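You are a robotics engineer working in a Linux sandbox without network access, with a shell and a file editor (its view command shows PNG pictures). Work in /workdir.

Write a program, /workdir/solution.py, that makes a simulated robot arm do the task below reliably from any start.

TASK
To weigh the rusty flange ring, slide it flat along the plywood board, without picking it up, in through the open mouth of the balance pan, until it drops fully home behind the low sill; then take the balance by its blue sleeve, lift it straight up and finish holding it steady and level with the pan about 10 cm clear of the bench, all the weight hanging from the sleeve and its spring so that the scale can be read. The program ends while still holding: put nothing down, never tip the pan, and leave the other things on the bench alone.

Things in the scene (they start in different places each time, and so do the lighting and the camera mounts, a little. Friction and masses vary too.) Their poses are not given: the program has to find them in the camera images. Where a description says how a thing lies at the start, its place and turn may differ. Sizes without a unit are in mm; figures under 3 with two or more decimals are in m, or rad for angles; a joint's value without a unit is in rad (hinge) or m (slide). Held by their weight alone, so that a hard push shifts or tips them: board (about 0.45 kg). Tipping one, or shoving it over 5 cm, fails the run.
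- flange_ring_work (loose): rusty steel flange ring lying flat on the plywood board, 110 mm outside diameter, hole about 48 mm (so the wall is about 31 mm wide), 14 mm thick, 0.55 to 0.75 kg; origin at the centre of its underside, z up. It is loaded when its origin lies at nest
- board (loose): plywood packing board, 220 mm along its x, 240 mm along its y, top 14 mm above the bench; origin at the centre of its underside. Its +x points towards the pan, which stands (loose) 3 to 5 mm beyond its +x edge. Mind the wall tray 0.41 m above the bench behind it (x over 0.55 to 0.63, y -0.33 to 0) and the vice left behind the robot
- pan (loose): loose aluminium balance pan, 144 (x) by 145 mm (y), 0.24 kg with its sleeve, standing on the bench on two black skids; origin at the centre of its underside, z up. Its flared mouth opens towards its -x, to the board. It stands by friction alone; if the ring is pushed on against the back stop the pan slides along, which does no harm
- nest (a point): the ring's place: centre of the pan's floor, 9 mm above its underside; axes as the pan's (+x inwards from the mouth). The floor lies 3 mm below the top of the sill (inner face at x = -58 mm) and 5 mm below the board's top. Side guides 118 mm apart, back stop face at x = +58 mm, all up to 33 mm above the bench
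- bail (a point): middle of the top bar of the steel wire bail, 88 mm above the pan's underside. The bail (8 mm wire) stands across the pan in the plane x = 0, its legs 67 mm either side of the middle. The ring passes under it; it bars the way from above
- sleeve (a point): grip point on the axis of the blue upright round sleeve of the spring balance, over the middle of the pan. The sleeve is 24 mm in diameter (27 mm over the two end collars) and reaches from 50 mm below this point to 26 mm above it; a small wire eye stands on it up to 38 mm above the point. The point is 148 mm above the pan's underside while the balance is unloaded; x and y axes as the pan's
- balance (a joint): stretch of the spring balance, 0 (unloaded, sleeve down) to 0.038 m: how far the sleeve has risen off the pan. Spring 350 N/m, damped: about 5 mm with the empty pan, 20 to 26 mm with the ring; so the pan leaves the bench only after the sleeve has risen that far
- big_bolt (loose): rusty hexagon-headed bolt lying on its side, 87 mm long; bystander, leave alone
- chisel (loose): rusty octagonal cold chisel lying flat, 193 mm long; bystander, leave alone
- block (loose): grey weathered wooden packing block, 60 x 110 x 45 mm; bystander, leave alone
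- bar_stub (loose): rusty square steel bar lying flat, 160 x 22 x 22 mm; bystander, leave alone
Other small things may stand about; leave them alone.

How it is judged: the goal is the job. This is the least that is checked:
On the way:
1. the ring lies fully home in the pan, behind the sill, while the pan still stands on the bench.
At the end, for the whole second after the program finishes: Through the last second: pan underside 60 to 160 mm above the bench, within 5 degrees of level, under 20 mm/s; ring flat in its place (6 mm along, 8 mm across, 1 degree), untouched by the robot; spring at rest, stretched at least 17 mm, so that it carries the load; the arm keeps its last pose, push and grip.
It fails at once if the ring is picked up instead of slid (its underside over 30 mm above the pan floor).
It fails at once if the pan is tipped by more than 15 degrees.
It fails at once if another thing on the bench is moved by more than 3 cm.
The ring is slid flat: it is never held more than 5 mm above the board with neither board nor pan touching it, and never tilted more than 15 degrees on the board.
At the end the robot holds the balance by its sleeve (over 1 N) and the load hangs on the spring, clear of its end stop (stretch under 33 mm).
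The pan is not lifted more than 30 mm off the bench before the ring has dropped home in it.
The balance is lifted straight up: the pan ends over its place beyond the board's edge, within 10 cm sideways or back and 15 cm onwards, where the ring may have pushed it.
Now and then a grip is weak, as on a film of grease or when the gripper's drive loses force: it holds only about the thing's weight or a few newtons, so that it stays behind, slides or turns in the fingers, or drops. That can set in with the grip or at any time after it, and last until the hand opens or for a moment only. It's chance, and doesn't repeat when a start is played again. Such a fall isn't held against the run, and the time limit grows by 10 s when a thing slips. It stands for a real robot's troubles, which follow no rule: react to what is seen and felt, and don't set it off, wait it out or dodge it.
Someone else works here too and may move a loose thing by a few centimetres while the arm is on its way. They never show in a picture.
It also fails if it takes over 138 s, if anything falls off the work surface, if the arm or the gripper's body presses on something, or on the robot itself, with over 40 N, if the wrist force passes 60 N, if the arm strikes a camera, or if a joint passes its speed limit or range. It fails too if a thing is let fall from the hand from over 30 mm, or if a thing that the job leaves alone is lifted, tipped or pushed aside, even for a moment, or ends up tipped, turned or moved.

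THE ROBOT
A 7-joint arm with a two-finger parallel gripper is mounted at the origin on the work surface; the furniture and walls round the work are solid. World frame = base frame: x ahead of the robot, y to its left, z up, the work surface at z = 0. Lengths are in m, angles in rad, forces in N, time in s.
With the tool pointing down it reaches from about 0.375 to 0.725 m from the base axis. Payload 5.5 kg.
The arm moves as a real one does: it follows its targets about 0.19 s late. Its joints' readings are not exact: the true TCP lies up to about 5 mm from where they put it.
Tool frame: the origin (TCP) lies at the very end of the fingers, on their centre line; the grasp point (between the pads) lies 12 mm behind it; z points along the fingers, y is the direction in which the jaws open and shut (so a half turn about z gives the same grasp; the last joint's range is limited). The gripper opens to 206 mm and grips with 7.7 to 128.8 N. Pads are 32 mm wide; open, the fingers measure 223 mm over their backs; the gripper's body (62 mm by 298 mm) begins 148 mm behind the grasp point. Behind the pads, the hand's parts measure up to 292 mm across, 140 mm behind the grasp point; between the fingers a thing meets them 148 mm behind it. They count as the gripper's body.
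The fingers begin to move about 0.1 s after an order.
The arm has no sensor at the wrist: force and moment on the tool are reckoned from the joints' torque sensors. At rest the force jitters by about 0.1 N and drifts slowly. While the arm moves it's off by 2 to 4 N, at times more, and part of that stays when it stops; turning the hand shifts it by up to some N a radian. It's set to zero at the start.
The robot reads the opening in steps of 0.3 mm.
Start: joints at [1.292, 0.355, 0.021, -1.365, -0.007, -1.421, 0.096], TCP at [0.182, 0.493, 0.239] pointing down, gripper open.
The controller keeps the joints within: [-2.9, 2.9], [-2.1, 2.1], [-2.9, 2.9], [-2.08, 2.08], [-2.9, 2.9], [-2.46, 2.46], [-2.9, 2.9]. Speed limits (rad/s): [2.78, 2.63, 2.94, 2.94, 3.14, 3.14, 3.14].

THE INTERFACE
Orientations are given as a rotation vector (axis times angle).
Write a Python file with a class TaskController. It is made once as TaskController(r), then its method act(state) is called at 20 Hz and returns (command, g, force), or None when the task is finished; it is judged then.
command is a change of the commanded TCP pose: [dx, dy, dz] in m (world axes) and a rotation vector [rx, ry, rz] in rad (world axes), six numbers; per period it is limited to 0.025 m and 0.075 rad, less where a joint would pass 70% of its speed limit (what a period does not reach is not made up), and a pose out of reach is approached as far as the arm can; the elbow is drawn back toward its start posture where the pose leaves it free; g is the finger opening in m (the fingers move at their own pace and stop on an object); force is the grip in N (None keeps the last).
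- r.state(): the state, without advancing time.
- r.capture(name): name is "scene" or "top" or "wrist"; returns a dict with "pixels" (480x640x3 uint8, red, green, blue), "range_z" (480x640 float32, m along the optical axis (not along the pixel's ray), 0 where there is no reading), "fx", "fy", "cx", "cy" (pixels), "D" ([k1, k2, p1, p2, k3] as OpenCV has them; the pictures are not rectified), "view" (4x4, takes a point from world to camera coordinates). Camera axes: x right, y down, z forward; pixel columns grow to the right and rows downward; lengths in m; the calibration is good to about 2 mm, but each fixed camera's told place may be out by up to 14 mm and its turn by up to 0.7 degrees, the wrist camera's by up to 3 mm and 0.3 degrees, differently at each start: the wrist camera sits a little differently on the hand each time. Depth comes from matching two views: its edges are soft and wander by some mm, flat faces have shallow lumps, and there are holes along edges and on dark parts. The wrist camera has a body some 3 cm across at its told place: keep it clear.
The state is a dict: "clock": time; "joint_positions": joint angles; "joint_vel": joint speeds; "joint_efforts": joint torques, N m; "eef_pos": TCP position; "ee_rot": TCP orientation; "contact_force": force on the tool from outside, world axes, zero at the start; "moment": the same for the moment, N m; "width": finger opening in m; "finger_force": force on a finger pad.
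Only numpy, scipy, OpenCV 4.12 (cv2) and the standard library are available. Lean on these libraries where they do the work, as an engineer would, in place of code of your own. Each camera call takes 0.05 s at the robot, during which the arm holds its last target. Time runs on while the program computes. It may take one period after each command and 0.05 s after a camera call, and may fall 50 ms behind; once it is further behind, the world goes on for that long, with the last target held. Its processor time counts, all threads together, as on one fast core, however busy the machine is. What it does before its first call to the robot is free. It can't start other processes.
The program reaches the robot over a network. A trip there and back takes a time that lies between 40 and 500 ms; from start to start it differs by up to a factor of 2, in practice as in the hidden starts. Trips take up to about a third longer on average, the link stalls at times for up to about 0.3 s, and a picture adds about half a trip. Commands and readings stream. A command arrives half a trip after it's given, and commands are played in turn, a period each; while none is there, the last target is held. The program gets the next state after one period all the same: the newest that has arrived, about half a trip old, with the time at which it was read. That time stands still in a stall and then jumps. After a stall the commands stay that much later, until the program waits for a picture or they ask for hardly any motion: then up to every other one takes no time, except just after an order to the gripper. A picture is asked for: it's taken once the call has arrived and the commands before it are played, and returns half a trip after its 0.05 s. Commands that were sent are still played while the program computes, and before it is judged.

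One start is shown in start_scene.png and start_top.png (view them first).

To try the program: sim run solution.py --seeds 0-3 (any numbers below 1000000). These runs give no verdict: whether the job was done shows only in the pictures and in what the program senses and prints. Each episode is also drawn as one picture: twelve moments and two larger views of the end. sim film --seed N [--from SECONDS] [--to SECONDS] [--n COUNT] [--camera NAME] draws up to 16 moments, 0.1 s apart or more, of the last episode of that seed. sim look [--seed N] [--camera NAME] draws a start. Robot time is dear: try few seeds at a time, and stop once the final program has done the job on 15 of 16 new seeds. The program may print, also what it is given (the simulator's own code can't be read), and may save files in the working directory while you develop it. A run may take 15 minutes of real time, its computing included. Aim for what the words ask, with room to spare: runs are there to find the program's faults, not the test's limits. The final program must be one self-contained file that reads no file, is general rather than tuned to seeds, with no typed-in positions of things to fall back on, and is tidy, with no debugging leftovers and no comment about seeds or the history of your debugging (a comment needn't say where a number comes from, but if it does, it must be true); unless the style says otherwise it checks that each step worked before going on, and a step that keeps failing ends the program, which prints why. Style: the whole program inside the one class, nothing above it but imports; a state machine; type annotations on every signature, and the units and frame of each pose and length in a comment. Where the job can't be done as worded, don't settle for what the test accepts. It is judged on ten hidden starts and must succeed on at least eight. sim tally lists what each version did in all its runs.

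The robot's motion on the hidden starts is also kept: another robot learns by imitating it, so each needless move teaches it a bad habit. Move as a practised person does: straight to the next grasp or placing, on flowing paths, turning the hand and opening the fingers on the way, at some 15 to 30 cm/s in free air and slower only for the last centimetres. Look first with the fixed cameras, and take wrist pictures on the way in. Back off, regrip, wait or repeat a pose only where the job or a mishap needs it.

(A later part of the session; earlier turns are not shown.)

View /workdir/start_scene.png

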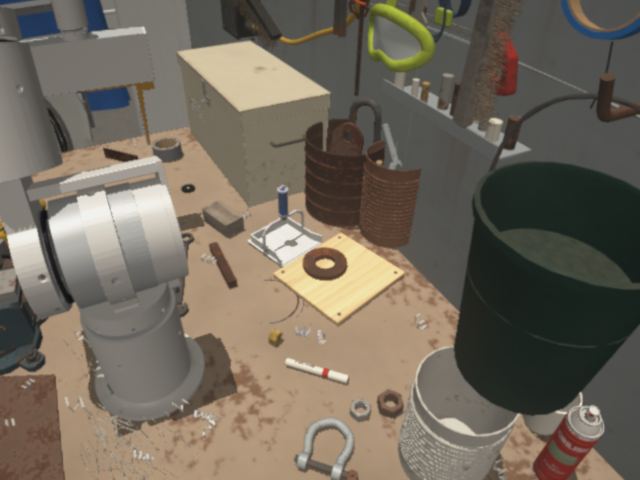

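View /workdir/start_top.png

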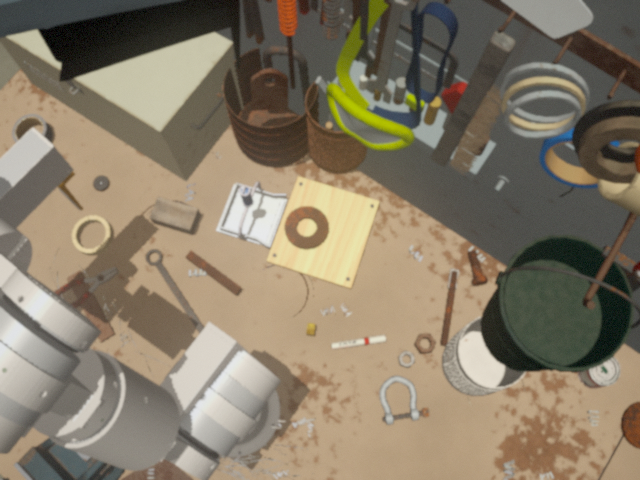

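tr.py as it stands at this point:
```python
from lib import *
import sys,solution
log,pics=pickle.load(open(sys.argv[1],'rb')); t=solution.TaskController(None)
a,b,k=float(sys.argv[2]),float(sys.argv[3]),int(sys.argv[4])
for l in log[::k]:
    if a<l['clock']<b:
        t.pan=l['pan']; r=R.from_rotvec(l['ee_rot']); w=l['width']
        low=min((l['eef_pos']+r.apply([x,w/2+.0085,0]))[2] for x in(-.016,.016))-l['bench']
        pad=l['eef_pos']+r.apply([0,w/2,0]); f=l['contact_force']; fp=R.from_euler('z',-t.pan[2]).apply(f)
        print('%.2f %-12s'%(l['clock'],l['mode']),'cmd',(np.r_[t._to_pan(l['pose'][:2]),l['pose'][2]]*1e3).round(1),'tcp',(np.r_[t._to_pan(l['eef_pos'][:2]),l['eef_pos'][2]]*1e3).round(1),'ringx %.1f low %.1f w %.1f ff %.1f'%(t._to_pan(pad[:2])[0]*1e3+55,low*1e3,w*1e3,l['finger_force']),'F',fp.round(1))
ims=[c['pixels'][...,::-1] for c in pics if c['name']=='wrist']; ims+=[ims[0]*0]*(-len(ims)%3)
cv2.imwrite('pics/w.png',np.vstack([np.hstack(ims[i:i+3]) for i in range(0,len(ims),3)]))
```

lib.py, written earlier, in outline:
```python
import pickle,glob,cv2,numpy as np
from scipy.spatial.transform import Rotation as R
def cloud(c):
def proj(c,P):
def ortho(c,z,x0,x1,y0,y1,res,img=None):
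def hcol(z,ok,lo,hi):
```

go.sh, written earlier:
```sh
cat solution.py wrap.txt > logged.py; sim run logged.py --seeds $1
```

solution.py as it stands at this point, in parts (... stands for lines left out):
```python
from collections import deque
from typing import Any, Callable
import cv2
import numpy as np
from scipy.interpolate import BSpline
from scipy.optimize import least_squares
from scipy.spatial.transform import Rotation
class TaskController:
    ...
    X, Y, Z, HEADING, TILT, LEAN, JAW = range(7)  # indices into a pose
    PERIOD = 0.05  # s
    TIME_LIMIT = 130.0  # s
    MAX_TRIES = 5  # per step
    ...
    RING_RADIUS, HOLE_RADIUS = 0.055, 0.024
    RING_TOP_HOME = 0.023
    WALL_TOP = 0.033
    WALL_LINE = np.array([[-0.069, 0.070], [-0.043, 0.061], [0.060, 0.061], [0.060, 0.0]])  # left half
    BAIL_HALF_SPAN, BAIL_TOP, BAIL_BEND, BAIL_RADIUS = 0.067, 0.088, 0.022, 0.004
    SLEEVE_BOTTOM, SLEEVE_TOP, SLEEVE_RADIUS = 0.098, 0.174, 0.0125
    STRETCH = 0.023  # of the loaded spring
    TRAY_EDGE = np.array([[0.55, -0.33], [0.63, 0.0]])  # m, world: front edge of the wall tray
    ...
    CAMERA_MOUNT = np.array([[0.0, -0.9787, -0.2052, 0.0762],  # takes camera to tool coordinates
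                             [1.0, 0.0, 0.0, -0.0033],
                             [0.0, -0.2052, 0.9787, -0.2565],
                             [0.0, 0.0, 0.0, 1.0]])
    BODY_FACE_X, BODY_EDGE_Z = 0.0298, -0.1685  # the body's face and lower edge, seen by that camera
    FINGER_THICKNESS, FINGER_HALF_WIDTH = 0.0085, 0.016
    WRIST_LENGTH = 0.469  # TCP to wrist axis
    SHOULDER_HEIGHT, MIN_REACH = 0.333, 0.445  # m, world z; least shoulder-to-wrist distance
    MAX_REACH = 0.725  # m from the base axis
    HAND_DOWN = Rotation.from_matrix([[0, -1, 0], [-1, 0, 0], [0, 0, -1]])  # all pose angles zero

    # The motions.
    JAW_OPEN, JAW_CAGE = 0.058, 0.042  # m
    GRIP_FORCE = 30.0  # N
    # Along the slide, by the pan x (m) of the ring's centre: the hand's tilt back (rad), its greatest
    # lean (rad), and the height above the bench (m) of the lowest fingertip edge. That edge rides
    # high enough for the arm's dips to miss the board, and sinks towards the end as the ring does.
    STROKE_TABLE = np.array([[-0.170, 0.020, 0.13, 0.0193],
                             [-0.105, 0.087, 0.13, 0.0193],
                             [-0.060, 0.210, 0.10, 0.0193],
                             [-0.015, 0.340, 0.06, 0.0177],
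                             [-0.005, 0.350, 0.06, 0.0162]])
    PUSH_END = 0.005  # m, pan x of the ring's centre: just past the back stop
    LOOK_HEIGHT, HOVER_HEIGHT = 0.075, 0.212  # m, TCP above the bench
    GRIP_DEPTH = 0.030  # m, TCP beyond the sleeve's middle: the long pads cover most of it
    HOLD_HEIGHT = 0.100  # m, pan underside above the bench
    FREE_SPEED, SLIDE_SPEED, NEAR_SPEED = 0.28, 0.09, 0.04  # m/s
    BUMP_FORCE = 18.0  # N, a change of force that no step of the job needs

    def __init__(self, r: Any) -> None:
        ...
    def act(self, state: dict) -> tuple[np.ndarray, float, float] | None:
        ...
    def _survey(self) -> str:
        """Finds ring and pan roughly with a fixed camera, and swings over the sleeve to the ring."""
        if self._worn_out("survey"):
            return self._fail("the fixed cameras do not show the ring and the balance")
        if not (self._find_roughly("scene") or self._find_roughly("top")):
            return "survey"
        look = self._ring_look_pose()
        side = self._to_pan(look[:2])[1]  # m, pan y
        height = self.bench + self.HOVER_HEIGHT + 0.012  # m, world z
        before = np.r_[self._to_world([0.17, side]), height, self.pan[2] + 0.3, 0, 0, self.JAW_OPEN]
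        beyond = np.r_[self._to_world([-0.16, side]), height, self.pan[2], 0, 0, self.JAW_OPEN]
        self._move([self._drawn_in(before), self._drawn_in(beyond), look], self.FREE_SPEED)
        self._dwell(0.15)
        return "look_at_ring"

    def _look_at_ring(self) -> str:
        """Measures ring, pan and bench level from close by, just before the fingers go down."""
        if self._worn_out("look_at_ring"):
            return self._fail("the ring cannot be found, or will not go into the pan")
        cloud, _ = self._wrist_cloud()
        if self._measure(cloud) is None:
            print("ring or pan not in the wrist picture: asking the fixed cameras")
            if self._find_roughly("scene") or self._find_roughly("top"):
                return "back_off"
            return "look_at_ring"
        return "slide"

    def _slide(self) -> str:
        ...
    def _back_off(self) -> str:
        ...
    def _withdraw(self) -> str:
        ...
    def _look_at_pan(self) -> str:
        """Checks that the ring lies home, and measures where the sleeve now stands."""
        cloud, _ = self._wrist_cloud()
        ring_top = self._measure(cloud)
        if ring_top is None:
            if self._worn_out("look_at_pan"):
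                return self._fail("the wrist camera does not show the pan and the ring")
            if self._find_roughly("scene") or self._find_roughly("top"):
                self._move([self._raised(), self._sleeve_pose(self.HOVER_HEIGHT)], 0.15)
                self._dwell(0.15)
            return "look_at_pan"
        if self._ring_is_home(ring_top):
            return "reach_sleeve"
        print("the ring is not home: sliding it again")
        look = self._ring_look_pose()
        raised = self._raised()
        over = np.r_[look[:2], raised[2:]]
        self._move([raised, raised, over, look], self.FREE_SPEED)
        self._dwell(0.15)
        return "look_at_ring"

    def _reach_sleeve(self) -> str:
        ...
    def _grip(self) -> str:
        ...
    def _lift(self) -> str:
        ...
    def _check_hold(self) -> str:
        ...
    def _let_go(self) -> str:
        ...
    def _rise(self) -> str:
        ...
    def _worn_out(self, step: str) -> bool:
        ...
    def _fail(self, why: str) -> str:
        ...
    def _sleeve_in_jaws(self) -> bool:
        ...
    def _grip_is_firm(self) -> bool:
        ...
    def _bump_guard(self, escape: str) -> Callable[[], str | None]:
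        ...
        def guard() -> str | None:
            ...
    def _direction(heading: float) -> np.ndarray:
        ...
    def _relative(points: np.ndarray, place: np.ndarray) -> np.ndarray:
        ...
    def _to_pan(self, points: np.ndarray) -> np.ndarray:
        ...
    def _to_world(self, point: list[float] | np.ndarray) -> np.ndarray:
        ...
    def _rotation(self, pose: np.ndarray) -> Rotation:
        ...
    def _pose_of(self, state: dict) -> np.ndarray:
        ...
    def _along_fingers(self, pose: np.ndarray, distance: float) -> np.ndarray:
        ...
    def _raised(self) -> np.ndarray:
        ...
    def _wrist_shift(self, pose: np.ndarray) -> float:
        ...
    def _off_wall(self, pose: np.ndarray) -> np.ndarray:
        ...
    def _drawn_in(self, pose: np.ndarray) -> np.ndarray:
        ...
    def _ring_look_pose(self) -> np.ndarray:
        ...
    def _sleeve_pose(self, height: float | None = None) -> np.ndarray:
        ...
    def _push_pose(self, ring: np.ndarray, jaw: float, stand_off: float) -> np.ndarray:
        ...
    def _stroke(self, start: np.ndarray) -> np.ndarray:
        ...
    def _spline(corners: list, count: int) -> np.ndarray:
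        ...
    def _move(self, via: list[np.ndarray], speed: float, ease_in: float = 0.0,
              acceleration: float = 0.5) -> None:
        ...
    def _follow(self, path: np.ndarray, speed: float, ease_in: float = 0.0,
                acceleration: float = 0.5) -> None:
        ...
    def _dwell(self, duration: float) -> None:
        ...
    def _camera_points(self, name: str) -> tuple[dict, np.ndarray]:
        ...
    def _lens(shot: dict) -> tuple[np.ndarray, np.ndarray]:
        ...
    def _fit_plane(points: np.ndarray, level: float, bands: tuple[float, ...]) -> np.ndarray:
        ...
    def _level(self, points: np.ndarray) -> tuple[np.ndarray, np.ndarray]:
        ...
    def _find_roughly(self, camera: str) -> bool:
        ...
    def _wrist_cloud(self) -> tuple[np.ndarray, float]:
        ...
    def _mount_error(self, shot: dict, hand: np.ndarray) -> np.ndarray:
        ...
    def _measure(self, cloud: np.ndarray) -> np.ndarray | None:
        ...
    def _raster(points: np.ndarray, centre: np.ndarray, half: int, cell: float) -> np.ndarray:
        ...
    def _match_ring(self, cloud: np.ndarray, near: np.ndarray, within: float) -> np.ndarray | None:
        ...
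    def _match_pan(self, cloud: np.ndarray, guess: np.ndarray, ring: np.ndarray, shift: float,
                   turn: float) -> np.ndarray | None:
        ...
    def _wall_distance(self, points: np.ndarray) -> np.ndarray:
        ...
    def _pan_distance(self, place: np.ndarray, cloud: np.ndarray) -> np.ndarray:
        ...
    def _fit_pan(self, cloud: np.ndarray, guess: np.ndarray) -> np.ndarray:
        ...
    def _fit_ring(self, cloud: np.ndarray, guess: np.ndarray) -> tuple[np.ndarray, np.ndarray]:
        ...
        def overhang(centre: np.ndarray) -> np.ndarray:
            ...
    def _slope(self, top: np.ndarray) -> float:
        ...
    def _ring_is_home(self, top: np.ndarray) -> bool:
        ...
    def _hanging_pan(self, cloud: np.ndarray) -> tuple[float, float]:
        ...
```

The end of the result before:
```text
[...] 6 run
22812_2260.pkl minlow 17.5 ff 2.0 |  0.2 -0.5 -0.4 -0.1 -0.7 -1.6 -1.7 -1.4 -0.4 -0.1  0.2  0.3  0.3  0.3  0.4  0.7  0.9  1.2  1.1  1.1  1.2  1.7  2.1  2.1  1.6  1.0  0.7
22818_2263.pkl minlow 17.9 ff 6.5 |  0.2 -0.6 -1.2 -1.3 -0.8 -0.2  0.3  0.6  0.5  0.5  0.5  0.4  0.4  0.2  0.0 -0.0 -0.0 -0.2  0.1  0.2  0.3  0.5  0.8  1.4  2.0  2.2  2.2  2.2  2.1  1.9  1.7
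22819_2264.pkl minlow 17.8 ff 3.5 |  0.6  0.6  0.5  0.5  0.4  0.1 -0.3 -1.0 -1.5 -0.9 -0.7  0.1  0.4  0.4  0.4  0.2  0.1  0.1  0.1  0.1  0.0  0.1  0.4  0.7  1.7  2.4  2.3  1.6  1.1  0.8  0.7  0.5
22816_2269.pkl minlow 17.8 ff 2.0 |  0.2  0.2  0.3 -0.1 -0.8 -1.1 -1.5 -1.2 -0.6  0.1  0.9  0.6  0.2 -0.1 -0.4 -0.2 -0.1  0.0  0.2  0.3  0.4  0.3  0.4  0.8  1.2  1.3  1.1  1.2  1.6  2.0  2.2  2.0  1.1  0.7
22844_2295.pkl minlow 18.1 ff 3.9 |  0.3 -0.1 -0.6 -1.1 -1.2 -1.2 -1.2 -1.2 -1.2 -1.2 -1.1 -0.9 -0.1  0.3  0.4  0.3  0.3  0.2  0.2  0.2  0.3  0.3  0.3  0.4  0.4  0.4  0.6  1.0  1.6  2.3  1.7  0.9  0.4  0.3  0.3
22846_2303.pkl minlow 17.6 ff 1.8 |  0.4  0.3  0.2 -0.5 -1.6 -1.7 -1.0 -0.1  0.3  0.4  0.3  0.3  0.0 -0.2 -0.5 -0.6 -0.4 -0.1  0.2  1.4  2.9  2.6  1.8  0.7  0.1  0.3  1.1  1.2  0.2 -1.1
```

```bash
cd /workdir; python3 tr.py logs/22818_2263.pkl 9.4 11 1 | cut -c1-5,44-; echo; python3 tr.py logs/22846_2303.pkl 8.7 10.2 1 | cut -c1-5,44-; python3 tr.py logs/22818_2263.pkl 6.4 7.6 1 | cut -c1-5,44-
```

```text
9.43 cp [-112.7    5.6   25.1] ringx -78.5 low 18.8 w 42.1 ff 1.0 F [-5.6  0.1  2.2]
9.50 cp [-108.3    4.7   25.7] ringx -74.0 low 19.1 w 42.1 ff 1.0 F [-5.9 -0.3  2.6]
9.55 cp [-104.8    4.    26.2] ringx -70.5 low 19.2 w 42.1 ff 1.0 F [-5.6 -0.7  2.3]
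9.60 cp [-101.2    3.4   26.6] ringx -66.8 low 19.4 w 42.1 ff 1.0 F [-5.3 -0.2  2.4]
9.66 [-96.8   3.   27. ] ringx -62.5 low 19.5 w 42.1 ff 0.9 F [-5.4  0.1  2.2]
9.71 cp [-93.1   2.9  27.3] ringx -58.6 low 19.4 w 42.1 ff 0.5 F [-4.4  0.8 -0.7]
9.76 cp [-89.2   2.8  27.5] ringx -54.7 low 19.3 w 42.1 ff 0.5 F [-4.9  0.9 -0.1]
9.80 cp [-86.1   2.7  27.7] ringx -51.6 low 19.3 w 42.1 ff 0.6 F [-5.   0.8 -0.1]
9.84 cp [-83.1   2.5  28. ] ringx -48.5 low 19.3 w 42.1 ff 0.6 F [-4.3  1.5  0.1]
9.89 cp [-79.4   2.2  28.3] ringx -44.8 low 19.3 w 42.1 ff 0.6 F [-4.3  0.8 -0. ]
9.94 cp [-75.9   1.8  28.7] ringx -41.2 low 19.3 w 42.1 ff 0.6 F [-4.4  0.3 -0.3]
9.97 cp [-74.1   1.6  28.9] ringx -39.4 low 19.4 w 42.1 ff 0.6 F [-4.7  0.5  0.5]
10.02tcp [-70.5   1.1  29.3] ringx -35.7 low 19.5 w 42.1 ff 0.6 F [-4.2  0.2  0.8]
10.07tcp [-66.9   0.5  29.8] ringx -32.1 low 19.7 w 42.1 ff 0.5 F [-3.6  0.9  1.9]
10.12tcp [-63.4   0.   30.4] ringx -28.5 low 19.9 w 42.1 ff 0.5 F [-3.   0.5  1.9]
10.16tcp [-60.5  -0.2  30.7] ringx -25.6 low 20.0 w 42.1 ff 0.5 F [-2.6  0.8  2. ]
10.21tcp [-57.4  -0.   31. ] ringx -22.4 low 20.1 w 42.1 ff 0.5 F [-1.8 -0.4  1.8]
10.26tcp [-54.7   0.4  31.2] ringx -19.6 low 20.1 w 42.1 ff 0.4 F [-2.  -0.5  2.8]
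10.34tcp [-51.1   0.8  31.3] ringx -15.9 low 19.9 w 42.1 ff 0.4 F [-3.3 -0.2  2.2]
10.39tcp [-49.    1.2  31.3] ringx -13.9 low 19.7 w 42.1 ff 0.7 F [-3.2  0.2  3.1]
10.44tcp [-46.9   1.7  31. ] ringx -11.7 low 19.4 w 42.1 ff 2.1 F [-3.2 -0.1  5.5]
10.46tcp [-46.2   1.8  30.9] ringx -11.0 low 19.3 w 42.1 ff 3.2 F [-4.7 -0.7  8. ]
10.46tcp [-46.2   1.8  30.9] ringx -11.0 low 19.3 w 42.1 ff 3.2 F [-4.7 -0.7  8. ]
10.47tcp [-45.5   2.   30.8] ringx -10.3 low 19.1 w 42.1 ff 4.6 F [-4.5 -0.7 11.4]
10.53tcp [-43.7   2.4  30.4] ringx -8.5 low 18.7 w 42.1 ff 4.1 F [-4.5 -1.   9.6]
10.57tcp [-42.2   2.8  30.1] ringx -7.0 low 18.4 w 42.1 ff 6.5 F [-6.1 -0.8 15.5]
10.62tcp [-40.9   3.1  30. ] ringx -5.6 low 18.3 w 42.1 ff 6.5 F [-6.8 -1.2 15. ]
10.77tcp [-35.7   4.1  29.7] ringx -0.5 low 17.9 w 42.1 ff 0.0 F [-2.8 -0.6  1.3]
10.85tcp [-33.1   4.2  29.2] ringx 2.2 low 17.4 w 42.1 ff 2.2 F [-4.4  0.5  5.3]
10.90tcp [-32.   4.  29.] ringx 3.3 low 17.3 w 42.1 ff 4.0 F [-5.6  1.   9.6]
10.94tcp [-31.3   3.9  29. ] ringx 3.9 low 17.2 w 42.1 ff 4.2 F [-5.5  0.4 10.1]
10.94tcp [-31.3   3.9  29. ] ringx 3.9 low 17.2 w 42.1 ff 4.2 F [-5.5  0.4 10.1]
10.94tcp [-31.3   3.9  29. ] ringx 3.9 low 17.2 w 42.1 ff 4.2 F [-5.5  0.4 10.1]

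8.75 cp [-87.5  -2.3  29.5] ringx -53.0 low 19.6 w 42.1 ff 0.5 F [-1.6 -0.8 -4.3]
8.81 cp [-83.3  -2.5  30.5] ringx -48.7 low 20.3 w 42.1 ff 0.5 F [-0.8 -0.4 -4.1]
8.86 cp [-79.9  -3.1  31.5] ringx -45.3 low 21.1 w 42.1 ff 0.5 F [-0.2  0.  -3.3]
8.91 cp [-76.5  -3.9  32.2] ringx -41.9 low 21.5 w 42.1 ff 0.5 F [ 0.2 -0.7 -3.4]
8.97 cp [-72.6  -4.4  32.5] ringx -37.9 low 21.5 w 42.1 ff 0.5 F [ 0.1 -0.7 -3.2]
9.02 cp [-69.1  -4.5  32.2] ringx -34.3 low 21.0 w 42.1 ff 0.8 F [-1.1 -0.7 -1.3]
9.03 cp [-67.9  -4.4  32. ] ringx -33.1 low 20.7 w 42.1 ff 1.0 F [-1.3 -0.3  0. ]
9.08 cp [-64.5  -4.1  31.6] ringx -29.6 low 20.0 w 42.1 ff 1.0 F [-1.6 -1.1 -0.1]
9.15 cp [-60.   -3.7  31. ] ringx -25.0 low 19.1 w 42.1 ff 0.9 F [-2.3 -1.  -0.4]
9.20 cp [-56.9  -3.4  30.6] ringx -21.9 low 18.6 w 42.1 ff 1.0 F [-2.1 -1.  -0.2]
9.26 cp [-53.9  -3.2  30.4] ringx -18.8 low 18.1 w 42.1 ff 0.2 F [-1.3 -0.6 -2.9]
9.31 cp [-51.6  -3.2  30.2] ringx -16.5 low 17.8 w 42.1 ff 0.7 F [-2.2 -0.2 -0.7]
9.37 cp [-49.3  -3.2  30. ] ringx -14.2 low 17.6 w 42.1 ff 0.7 F [-2.5  0.3 -1.5]
9.42 cp [-47.4  -3.6  30.1] ringx -12.2 low 17.6 w 42.1 ff 0.6 F [-2.1 -0.3 -2.5]
9.47 cp [-45.2  -4.2  30.3] ringx -10.0 low 17.7 w 42.1 ff 0.4 F [-1.5 -0.3 -3.3]
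9.53 cp [-43.5  -4.6  30.5] ringx -8.3 low 17.8 w 42.1 ff 0.4 F [-0.9 -0.5 -3.1]
9.57 cp [-42.3  -4.6  30.5] ringx -7.0 low 17.7 w 42.1 ff 0.4 F [-1.  -1.  -2.5]
9.61 cp [-40.9  -4.   30.3] ringx -5.7 low 17.5 w 42.1 ff 0.7 F [-1.3 -1.2  0. ]
9.66 cp [-39.   -2.7  29.8] ringx -3.8 low 17.0 w 42.1 ff 0.7 F [-0.9 -0.7  0.3]
9.70 cp [-37.3  -1.9  29.2] ringx -2.1 low 16.4 w 42.1 ff 0.7 F [-1.  -1.2  0.3]
9.75 cp [-35.2  -1.2  28.4] ringx 0.0 low 15.7 w 42.1 ff 0.1 F [-0.1 -0.7 -1.8]
9.79 cp [-33.5  -0.7  27.8] ringx 1.7 low 15.1 w 42.1 ff 1.8 F [-2.3 -1.2  3. ]
9.84 cp [-31.9  -0.5  27.5] ringx 3.4 low 14.8 w 42.1 ff 1.6 F [-1.4 -1.4  2.3]
9.89 cp [-30.7  -0.6  27.6] ringx 4.6 low 14.9 w 42.1 ff 0.9 F [-0.7 -1.   0.5]
9.97 cp [-29.7  -1.3  28.2] ringx 5.5 low 15.5 w 42.1 ff 0.4 F [-0.8 -1.2 -1.8]
10.01tcp [-29.6  -1.6  28.5] ringx 5.7 low 15.7 w 42.1 ff 0.3 F [-0.8 -1.6 -1.9]
10.06tcp [-29.4  -1.9  29. ] ringx 5.8 low 16.3 w 42.1 ff 0.0 F [ 0.1 -2.1 -2.5]
10.11tcp [-29.4  -2.2  29.9] ringx 5.8 low 17.1 w 42.1 ff 0.0 F [ 0.7 -2.3 -2.9]
10.13tcp [-29.4  -2.4  30.5] ringx 5.8 low 17.7 w 42.1 ff 0.0 F [ 0.3 -2.2 -2.9]
10.18tcp [-29.5  -2.9  32.3] ringx 5.7 low 19.4 w 42.1 ff 0.0 F [ 0.8 -1.9 -3.6]
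6.45 ] tcp [-223.4    9.1   66.6] ringx -197.3 low 62.5 w 57.9 ff 0.0 F [0.1 0.3 2. ]
6.47 ] tcp [-225.8    7.5   65.8] ringx -199.7 low 61.7 w 57.9 ff 0.0 F [ 0.5 -0.3  2.4]
6.48 ] tcp [-226.6    6.9   65.5] ringx -200.5 low 61.4 w 57.9 ff 0.0 F [0.5 0.2 2.1]
6.53 ] tcp [-231.8    3.2   63.5] ringx -205.7 low 59.6 w 57.9 ff 0.0 F [-1.4 -0.4  2.3]
6.57 ] tcp [-235.3    0.8   61.9] ringx -209.3 low 58.2 w 57.9 ff 0.0 F [-0.6 -1.3  2. ]
6.57 ] tcp [-235.3    0.8   61.9] ringx -209.3 low 58.2 w 57.9 ff 0.0 F [-0.6 -1.3  2. ]
6.57 ] tcp [-235.3    0.8   61.9] ringx -209.3 low 58.2 w 57.9 ff 0.0 F [-0.6 -1.3  2. ]
6.57 ] tcp [-235.3    0.8   61.9] ringx -209.3 low 58.2 w 57.9 ff 0.0 F [-0.6 -1.3  2. ]
6.82 ] tcp [-250.2  -10.6   46.2] ringx -224.2 low 43.0 w 57.9 ff 0.0 F [-1.1 -0.7  2.8]
6.87 ] tcp [-250.4  -11.1   43.7] ringx -224.3 low 40.6 w 57.9 ff 0.0 F [-1.  -0.6  3.2]
6.92 ] tcp [-250.2  -10.8   41.5] ringx -224.1 low 38.3 w 57.9 ff 0.0 F [-1.4 -0.8  3.8]
6.97 ] tcp [-249.9   -9.9   39.5] ringx -223.8 low 36.4 w 57.9 ff 0.0 F [-1.4 -1.1  2.9]
7.00 ] tcp [-249.7   -9.3   38.5] ringx -223.7 low 35.4 w 57.9 ff 0.0 F [-1.7 -1.3  3.2]
7.05 ] tcp [-249.6   -8.7   37.6] ringx -223.5 low 34.5 w 57.9 ff 0.0 F [-1.7 -1.4  3.4]
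7.10 ] tcp [-249.6   -8.6   37.2] ringx -223.6 low 34.1 w 57.9 ff 0.0 F [-1.6 -1.6  3.4]
7.20 ] tcp [-250.1   -9.7   36.9] ringx -224.0 low 33.8 w 57.9 ff 0.0 F [-2.5 -1.6  4.2]
7.25 ] tcp [-250.2  -10.4   36.2] ringx -224.1 low 33.0 w 57.9 ff 0.0 F [-2.5 -1.8  4.4]
7.30 ] tcp [-250.2  -10.6   34.7] ringx -224.1 low 31.6 w 57.9 ff 0.0 F [-2.7 -1.2  3.9]
7.35 ] tcp [-250.   -10.4   32.8] ringx -224.0 low 29.7 w 57.9 ff 0.0 F [-2.  -1.1  3.7]
7.40 ] tcp [-249.9   -9.9   30.6] ringx -223.8 low 27.5 w 57.9 ff 0.0 F [-2.7 -0.8  3.8]
7.45 ] tcp [-249.8   -9.4   28.4] ringx -223.8 low 25.3 w 57.9 ff 0.0 F [-2.2 -0.7  3.4]
7.47 ] tcp [-249.9   -9.2   27.3] ringx -223.8 low 24.2 w 57.9 ff 0.0 F [-2.5 -0.5  3.7]
7.51 ] tcp [-249.9   -9.    26. ] ringx -223.8 low 22.9 w 57.9 ff 0.0 F [-2.  -0.8  3.7]
7.56 ] tcp [-249.9   -8.7   24.4] ringx -223.8 low 21.3 w 57.9 ff 0.0 F [-2.  -0.4  3.8]
```

```bash
cd /workdir; python3 - <<'E'
s=open('solution.py').read()
def rep(a,b):
    global s
    assert s.count(a)==1,a
    s=s.replace(a,b)
def between(a,b,new):
    global s
    i=s.index(a); j=s.index(b,i); s=s[:i]+new+s[j:]
between("    # high enough for the arm's dips","    PUSH_END =",'''    # high at first, so that the arm's dips miss the board, and lower where the ring sinks into the pan.
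    STROKE_TABLE = np.array([[-0.170, 0.020, 0.13, 0.0192],
                             [-0.110, 0.087, 0.13, 0.0192],
                             [-0.055, 0.240, 0.08, 0.0170],
                             [-0.010, 0.350, 0.05, 0.0166]])
''')
rep('''        if self._measure(cloud) is None:
            print("ring or pan''','''        ring_top = self._measure(cloud)
        if ring_top is None:
            print("ring or pan''')
rep('''            return "look_at_ring"
        return "slide"
''','''            return "look_at_ring"
        return "withdraw" if self._ring_is_home(ring_top) else "slide"
''')
open('solution.py','w').write(s)
E
cat > zerr2.py <<'E'
from lib import *
import sys,solution
t=solution.TaskController(None)
for f in sys.argv[1:]:
    log,pics=pickle.load(open(f,'rb')); idx=[i for i,l in enumerate(log) if l['mode']=='withdraw']
    j=idx[0]
    while j+1<len(log) and log[j+1]['mode']=='withdraw': j+=1
    t.pan=log[j]['pan']; b=log[j]['bench']; A=[]
    for l in log[idx[0]+8:j+16]:
        p,r,w=l['eef_pos'],R.from_rotvec(l['ee_rot']),l['width']
        A.append([t._to_pan((p+r.apply([0,w/2,0]))[:2])[0]+.055,min((p+r.apply([x,w/2+.0085,0]))[2] for x in(-.016,.016))-b,l['finger_force']])
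    A=np.array(A); A=A[A[:,1]<.0225]; A[:,:2]*=1e3; o=f[5:]
    for a,c in((-300,-110),(-110,-60),(-60,-30),(-30,-5),(-5,4.5)):
        m=(A[:,0]>a)&(A[:,0]<=c)
        if m.any(): o+=' | %d: %.1f-%.1f ff %.1f'%(c,A[m,1].min(),A[m,1].max(),A[m,2].max())
    print(o)
E
sh go.sh 2,10,15,20,21,23 | tee out.txt; python3 zerr2.py $(grep -o 'logs/.*pkl' out.txt)
```

```text
seed 2: ran (17.73 s, 0.29 s of it while the program computed)
  peaks (forces smoothed over 0.04 s; joint_speed as a share of its limit): {'wrist_N': 11.1, 'joint_speed': 0.27}
  printed:
      rough scene True [ 0.5063 -0.0303  1.2959] [ 0.48  -0.192]
      4.5 look_at_ring pan [ 0.5041 -0.0425  1.3087] ring [ 0.4786 -0.2092] rel [-167.6  -18.6] bench -1.0 mount [-2.1  1.1  2.2] slope 0.08 top 28.5
      11.2 look_at_pan pan [ 0.5038 -0.0439  1.2769] ring [ 0.5038 -0.0415] rel [2.3 0.7] bench -1.8 mount [-2.1  1.1  2.2] slope 0.05 top 23.6
      hold: z 229.2 h 98.2 tilt 0.16 w 23.3 f 30.0 [-2.1  1.1  2.2]
    holding the balance, the pan 98 mm above the bench
      log /workdir/logs/22960_2423.pkl
seed 10: ran (18.53 s, 0.24 s of it while the program computed)
  peaks (forces smoothed over 0.04 s; joint_speed as a share of its limit): {'wrist_N': 9.78, 'joint_speed': 0.26}
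  printed:
      rough scene True [ 5.3780e-01 -6.0000e-04  1.3787e+00] [ 0.477 -0.183]
      4.5 look_at_ring pan [ 0.526  -0.0057  1.3886] ring [ 0.4687 -0.1881] rel [-189.8   23.3] bench 1.1 mount [-1.1 -1.4  2.6] slope 0.03 top 28.4
      11.7 look_at_pan pan [ 0.5261 -0.0043  1.3326] ring [ 0.5214 -0.0031] rel [0.1 4.9] bench 1.0 mount [-1.1 -1.5  2.4] slope 0.22 top 23.4
      hold: z 232.1 h 101.0 tilt 0.45 w 23.3 f 30.0 [-1.1 -1.5  2.4]
    holding the balance, the pan 101 mm above the bench
      log /workdir/logs/22962_2422.pkl
seed 15: ran (19.37 s, 0.28 s of it while the program computed)
  peaks (forces smoothed over 0.04 s; joint_speed as a share of its limit): {'wrist_N': 9.85, 'joint_speed': 0.22}
  printed:
      rough scene True [0.4748 0.0589 1.3885] [ 0.444 -0.15 ]
      4.5 look_at_ring pan [0.4705 0.0671 1.3742] ring [ 0.4385 -0.1473] rel [-216.5  -10.5] bench 1.6 mount [ 1.1 -2.4 -1.2] slope 0.07 top 28.2
      11.9 look_at_pan pan [0.4705 0.0639 1.3654] ring [0.4693 0.0669] rel [2.7 1.8] bench 2.3 mount [ 1.1 -2.3 -1.2] slope 0.05 top 23.3
      hold: z 233.1 h 100.5 tilt 0.03 w 23.3 f 30.0 [ 1.1 -2.3 -1.2]
    holding the balance, the pan 101 mm above the bench
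      log /workdir/logs/22963_2424.pkl
seed 20: ran (18.56 s, 0.28 s of it while the program computed)
  peaks (forces smoothed over 0.04 s; joint_speed as a share of its limit): {'wrist_N': 9.47, 'joint_speed': 0.24}
  printed:
      rough scene True [0.4479 0.0488 1.5022] [ 0.408 -0.147]
      4.4 look_at_ring pan [0.4364 0.0608 1.4898] ring [ 0.4025 -0.1368] rel [-199.7   17.8] bench -0.0 mount [0.5 0.8 0. ] slope 0.05 top 28.5
      11.5 look_at_pan pan [0.437  0.0648 1.4713] ring [0.4317 0.0632] rel [-2.1  5.1] bench -0.0 mount [0.5 1.  0. ] slope 0.10 top 23.6
      hold: z 230.6 h 102.1 tilt 0.10 w 23.3 f 30.0 [0.5 1.  0. ]
    holding the balance, the pan 102 mm above the bench
      log /workdir/logs/22963_2427.pkl
seed 21: ran (17.52 s, 0.3 s of it while the program computed)
  peaks (forces smoothed over 0.04 s; joint_speed as a share of its limit): {'wrist_N': 10.57, 'joint_speed': 0.28}
  printed:
      rough scene True [0.4453 0.0496 1.6029] [ 0.408 -0.147]
      4.1 look_at_ring pan [0.4405 0.0419 1.5744] ring [ 0.406  -0.1486] rel [-190.3   35.1] bench -0.8 mount [1.1 1.1 0.4] slope 0.03 top 28.5
      11.0 look_at_pan pan [0.4409 0.0394 1.5601] ring [0.4363 0.0422] rel [2.8 4.7] bench -0.9 mount [1.1 1.  0.6] slope 0.06 top 23.6
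      hold: z 229.7 h 99.6 tilt 0.22 w 23.3 f 30.0 [1.1 1.  0.6]
    holding the balance, the pan 100 mm above the bench
      log /workdir/logs/22990_2455.pkl
seed 23: ran (17.6 s, 0.2 s of it while the program computed)
  peaks (forces smoothed over 0.04 s; joint_speed as a share of its limit): {'wrist_N': 9.62, 'joint_speed': 0.22}
  printed:
      rough scene True [0.4577 0.1113 1.5767] [ 0.456 -0.108]
      4.0 look_at_ring pan [0.4571 0.1166 1.5763] ring [ 0.4578 -0.1106] rel [-227.2    0.6] bench -0.4 mount [-0.5  1.1 -1. ] slope 0.02 top 28.5
      11.3 look_at_pan pan [0.4571 0.1137 1.5647] ring [0.4589 0.1171] rel [ 3.4 -1.7] bench -0.5 mount [-0.5  1.1 -1. ] slope 0.04 top 23.5
      hold: z 230.1 h 103.0 tilt 0.19 w 23.3 f 30.0 [-0.5  1.1 -1. ]
    holding the balance, the pan 103 mm above the bench
      log /workdir/logs/22991_2458.pkl
seed 2 drawn, picture: /workdir/pics/film_34_2.png
seed 10 drawn, picture: /workdir/pics/film_34_10.png
seed 15 drawn, picture: /workdir/pics/film_34_15.png
seed 20 drawn, picture: /workdir/pics/film_34_20.png
seed 21 drawn, picture: /workdir/pics/film_34_21.png
seed 23 drawn, picture: /workdir/pics/film_34_23.png
6 run
22960_2423.pkl | -110: 17.0-21.9 ff 3.5 | -60: 17.4-19.8 ff 2.0 | -30: 17.6-20.3 ff 1.1 | -5: 16.8-17.2 ff 0.8 | 4: 15.6-17.0 ff 0.9
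22962_2422.pkl | -110: 17.3-21.5 ff 2.9 | -60: 17.5-20.8 ff 1.1 | -30: 17.1-18.1 ff 0.9 | -5: 16.9-17.1 ff 0.6 | 4: 15.5-17.0 ff 3.2
22963_2424.pkl | -110: 17.8-22.4 ff 1.5 | -60: 17.6-19.3 ff 1.2 | -30: 17.6-18.0 ff 0.6 | -5: 17.9-18.2 ff 0.6 | 4: 17.3-18.0 ff 3.1
22963_2427.pkl | -110: 17.6-21.5 ff 1.4 | -60: 17.7-19.3 ff 1.4 | -30: 17.5-18.0 ff 1.4 | -5: 17.8-18.2 ff 0.7 | 4: 16.2-17.6 ff 0.7
22990_2455.pkl | -110: 17.8-22.3 ff 3.6 | -60: 17.5-19.3 ff 1.6 | -30: 17.5-18.2 ff 1.2 | -5: 16.9-19.2 ff 0.8 | 4: 16.1-16.9 ff 0.8
22991_2458.pkl | -110: 18.3-20.6 ff 1.3 | -60: 18.1-18.7 ff 1.0 | -30: 17.7-18.2 ff 0.5 | -5: 17.5-18.6 ff 0.6 | 4: 17.5-18.1 ff 1.6
```

```bash
cd /workdir; cat solution.py wrap.txt > mid.py; cat >> mid.py <<'E'
_B2=TaskController
class TaskController(_B2):
    def _slide(s):
        if not hasattr(s,'parts'):
            st=s._stroke(s._to_pan(s.ring)); s.p0=s.pan.copy(); s.b0=s.bench
            s._move([s._along_fingers(st[0],-.035),s._along_fingers(st[0],-.02),st[0]],.15,ease_in=.02)
            s.parts=[st[:40],st[39:52],st[51:61],st[60:]]
        else:
            s.pose[6]+=1e-4; cl,_=s._wrist_cloud(); s._measure(cl); h=s._relative(np.array(s.robot.state()['eef_pos'][:2]),s.p0); r=s._relative(s.ring,s.p0)
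            print('     hand y %.1f ring'%(h[1]*1e3),(r*1e3).round(1),'pan',(s._relative(s.pan[:2],s.p0)*1e3).round(1),'%.1f'%np.degrees(s.pan[2]-s.p0[2]))
        if not s.parts: return 'done'
        s._follow(s.parts.pop(0),.09,acceleration=.25); s._dwell(.3); return 'slide'
    def _mount_error(s,a,b):
        return s.me if hasattr(s,'me') else super()._mount_error(a,b)
E
sim run mid.py --seeds 20,16 | tee out.txt | grep -v ' slide pan'; python3 tr.py $(grep -o 'logs/.*pkl' out.txt | tail -1) 0 0 1
```

View /workdir/pics/w.png

```text
seed 20: ran (16.47 s, 0.33 s of it while the program computed)
  peaks (forces smoothed over 0.04 s; joint_speed as a share of its limit): {'wrist_N': 4.87, 'joint_speed': 0.24}
  printed:
      rough scene True [0.4479 0.0488 1.5022] [ 0.408 -0.147]
      4.4 look_at_ring pan [0.4366 0.0608 1.4898] ring [ 0.4027 -0.1364] rel [-199.3   17.8] bench 0.0 mount [0.5 1.  0. ] slope 0.10 top 28.5
         hand y -4.2 ring [-199.3   17.8] pan [0. 0.] 0.0
         hand y -3.5 ring [-53.3   5.1] pan [ 4.8 -0.6] 0.7
         hand y -3.5 ring [-23.3   3. ] pan [ 1.4 -0.6] 1.3
         hand y -2.8 ring [4. 3.] pan [ 2.5 -3.3] 4.2
      log /workdir/logs/23055_2544.pkl
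seed 16: ran (15.52 s, 0.2 s of it while the program computed)
  peaks (forces smoothed over 0.04 s; joint_speed as a share of its limit): {'wrist_N': 5.55, 'joint_speed': 0.19}
  printed:
      rough scene True [0.4548 0.1211 1.4357] [ 0.489 -0.066]
      4.3 look_at_ring pan [0.4407 0.1148 1.4684] ring [ 0.4776 -0.0786] rel [-188.6  -56.4] bench -1.1 mount [-1.5  0.2  0.2] slope 0.03 top 28.6
         hand y 2.5 ring [ 21.1 -29.7] pan [55.  -3.8] 12.3
         hand y 2.7 ring [ 13.9 -24.1] pan [ 5.3 -3.3] -4.0
         hand y 2.5 ring [-24.4   2.3] pan [ 0.1 -0.3] -0.6
         hand y 3.7 ring [3.7 2.9] pan [ 0.7 -0.2] -1.5
      log /workdir/logs/23055_2545.pkl
seed 16 drawn, picture: /workdir/pics/film_36_16.png
seed 20 drawn, picture: /workdir/pics/film_36_20.png
2 run
```

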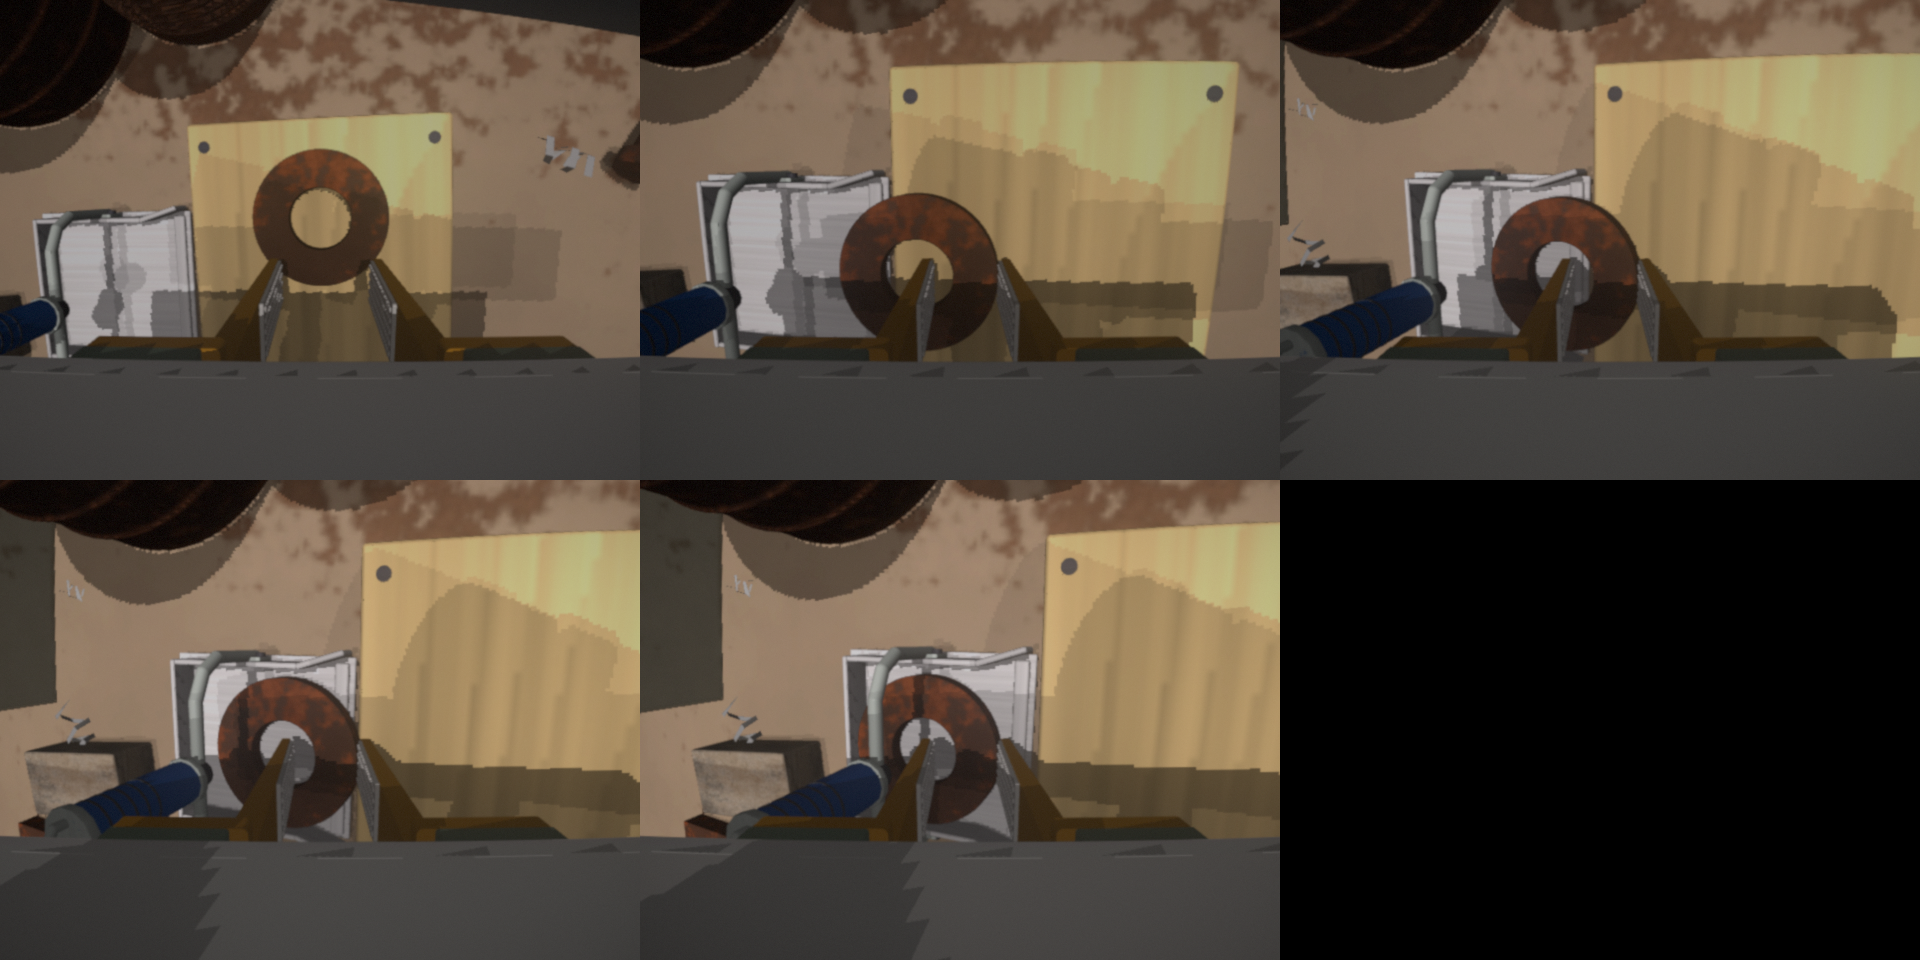

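```bash
cd /workdir; cat > t5.py <<'E'
from lib import *
import sys,solution
from scipy.optimize import least_squares
T=solution.TaskController
for f in sys.argv[1:]:
    log,pics=pickle.load(open(f,'rb'))
    class Fake:
        def capture(s,n): return s.c
    r=Fake(); t=T(r); W=[c for c in pics if c['name']=='wrist']; r.c=W[0]; t.pose=W[0]['pose']; t.pan=log[5]['pan']; cl,_=t._wrist_cloud(); t._measure(cl); me=t.mount_error; p0=t.pan.copy(); ring0=t.ring.copy(); print(f,'depth ring',t._to_pan(t.ring))
    for c in W:
        tool=np.linalg.inv(T.CAMERA_MOUNT@c['view']); sh=tool[:3,:3]@me
        c2=dict(c); V=c['view'].copy(); V[:3,3]+=V[:3,:3]@sh; c2['view']=V
        pad=t._to_pan((tool@[0,c['pose'][6]/2,0,1])[:2]); g=ring0 if c is W[0] else t._to_world([pad[0]+.055,pad[1]])
        z=t.bench+(.0284 if pad[0]<-.1 else .025 if pad[0]<-.06 else .0234)
        img=cv2.cvtColor(c['pixels'],cv2.COLOR_RGB2GRAY).astype(np.float32); img=np.log(img+5)
        a=p0[2]+np.radians(np.arange(-175,-5,3.)); out=[]
        for R0,sg in((.055,1),(.024,-1)):
            rr=np.arange(R0-.009,R0+.009,.0002); P=np.dstack([g[0]+rr*np.cos(a)[:,None],g[1]+rr*np.sin(a)[:,None],np.full((len(a),len(rr)),z)])
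            uv=proj(c2,P).astype(np.float32); S=cv2.GaussianBlur(cv2.remap(img,uv[...,0],uv[...,1],1),(9,1),2); k=np.argmax(sg*np.gradient(S,axis=1),1); E=P[np.arange(len(a)),k,:2]
            o=least_squares(lambda x:np.linalg.norm(E-x[:2],axis=1)-x[2],[*g,R0],loss='cauchy',f_scale=.0003).x; out.append((np.r_[t._to_pan(o[:2]),o[2]]*1e3).round(1))
        print('  pad',(pad*1e3).round(1),'outer',out[0],'hole',out[1])
E
python3 t5.py logs/23055_2544.pkl logs/23055_2545.pkl
```

```text
logs/23055_2544.pkl depth ring [-0.1993  0.0178]
  pad [-241.2   23.2] outer [-199.7   17.    53.8] hole [-199.7   16.9   24. ]
  pad [-150.4   -3.6] outer [-97.6   4.1  55.6] hole [-96.6   2.8  23.9]
  pad [-108.3   -3.1] outer [-56.8   3.5  54.1] hole [-55.2  -1.4  18.7]
  pad [-77.8  -3.6] outer [-26.5   3.6  55.8] hole [-25.5  -1.3  20. ]
  pad [-49.6  -0.8] outer [-0.2  1.3 54. ] hole [ 1.7 -1.1 20.9]
logs/23055_2545.pkl depth ring [-0.1886 -0.0564]
  pad [-223.6  -17.5] outer [-188.7  -56.4   54.6] hole [-188.9  -56.4   24. ]
  pad [-150.6    2.1] outer [-98.   -1.   55.5] hole [-98.3  -2.3  23.4]
  pad [-108.7    2.7] outer [-59.2   1.   54.3] hole [-58.2  -3.   19.7]
  pad [-77.7   2. ] outer [-27.8   3.1  56.3] hole [-27.1  -2.   20.3]
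  pad [-50.1   4.3] outer [-1.7  0.3 53. ] hole [ 0.5 -0.1 21.4]
```

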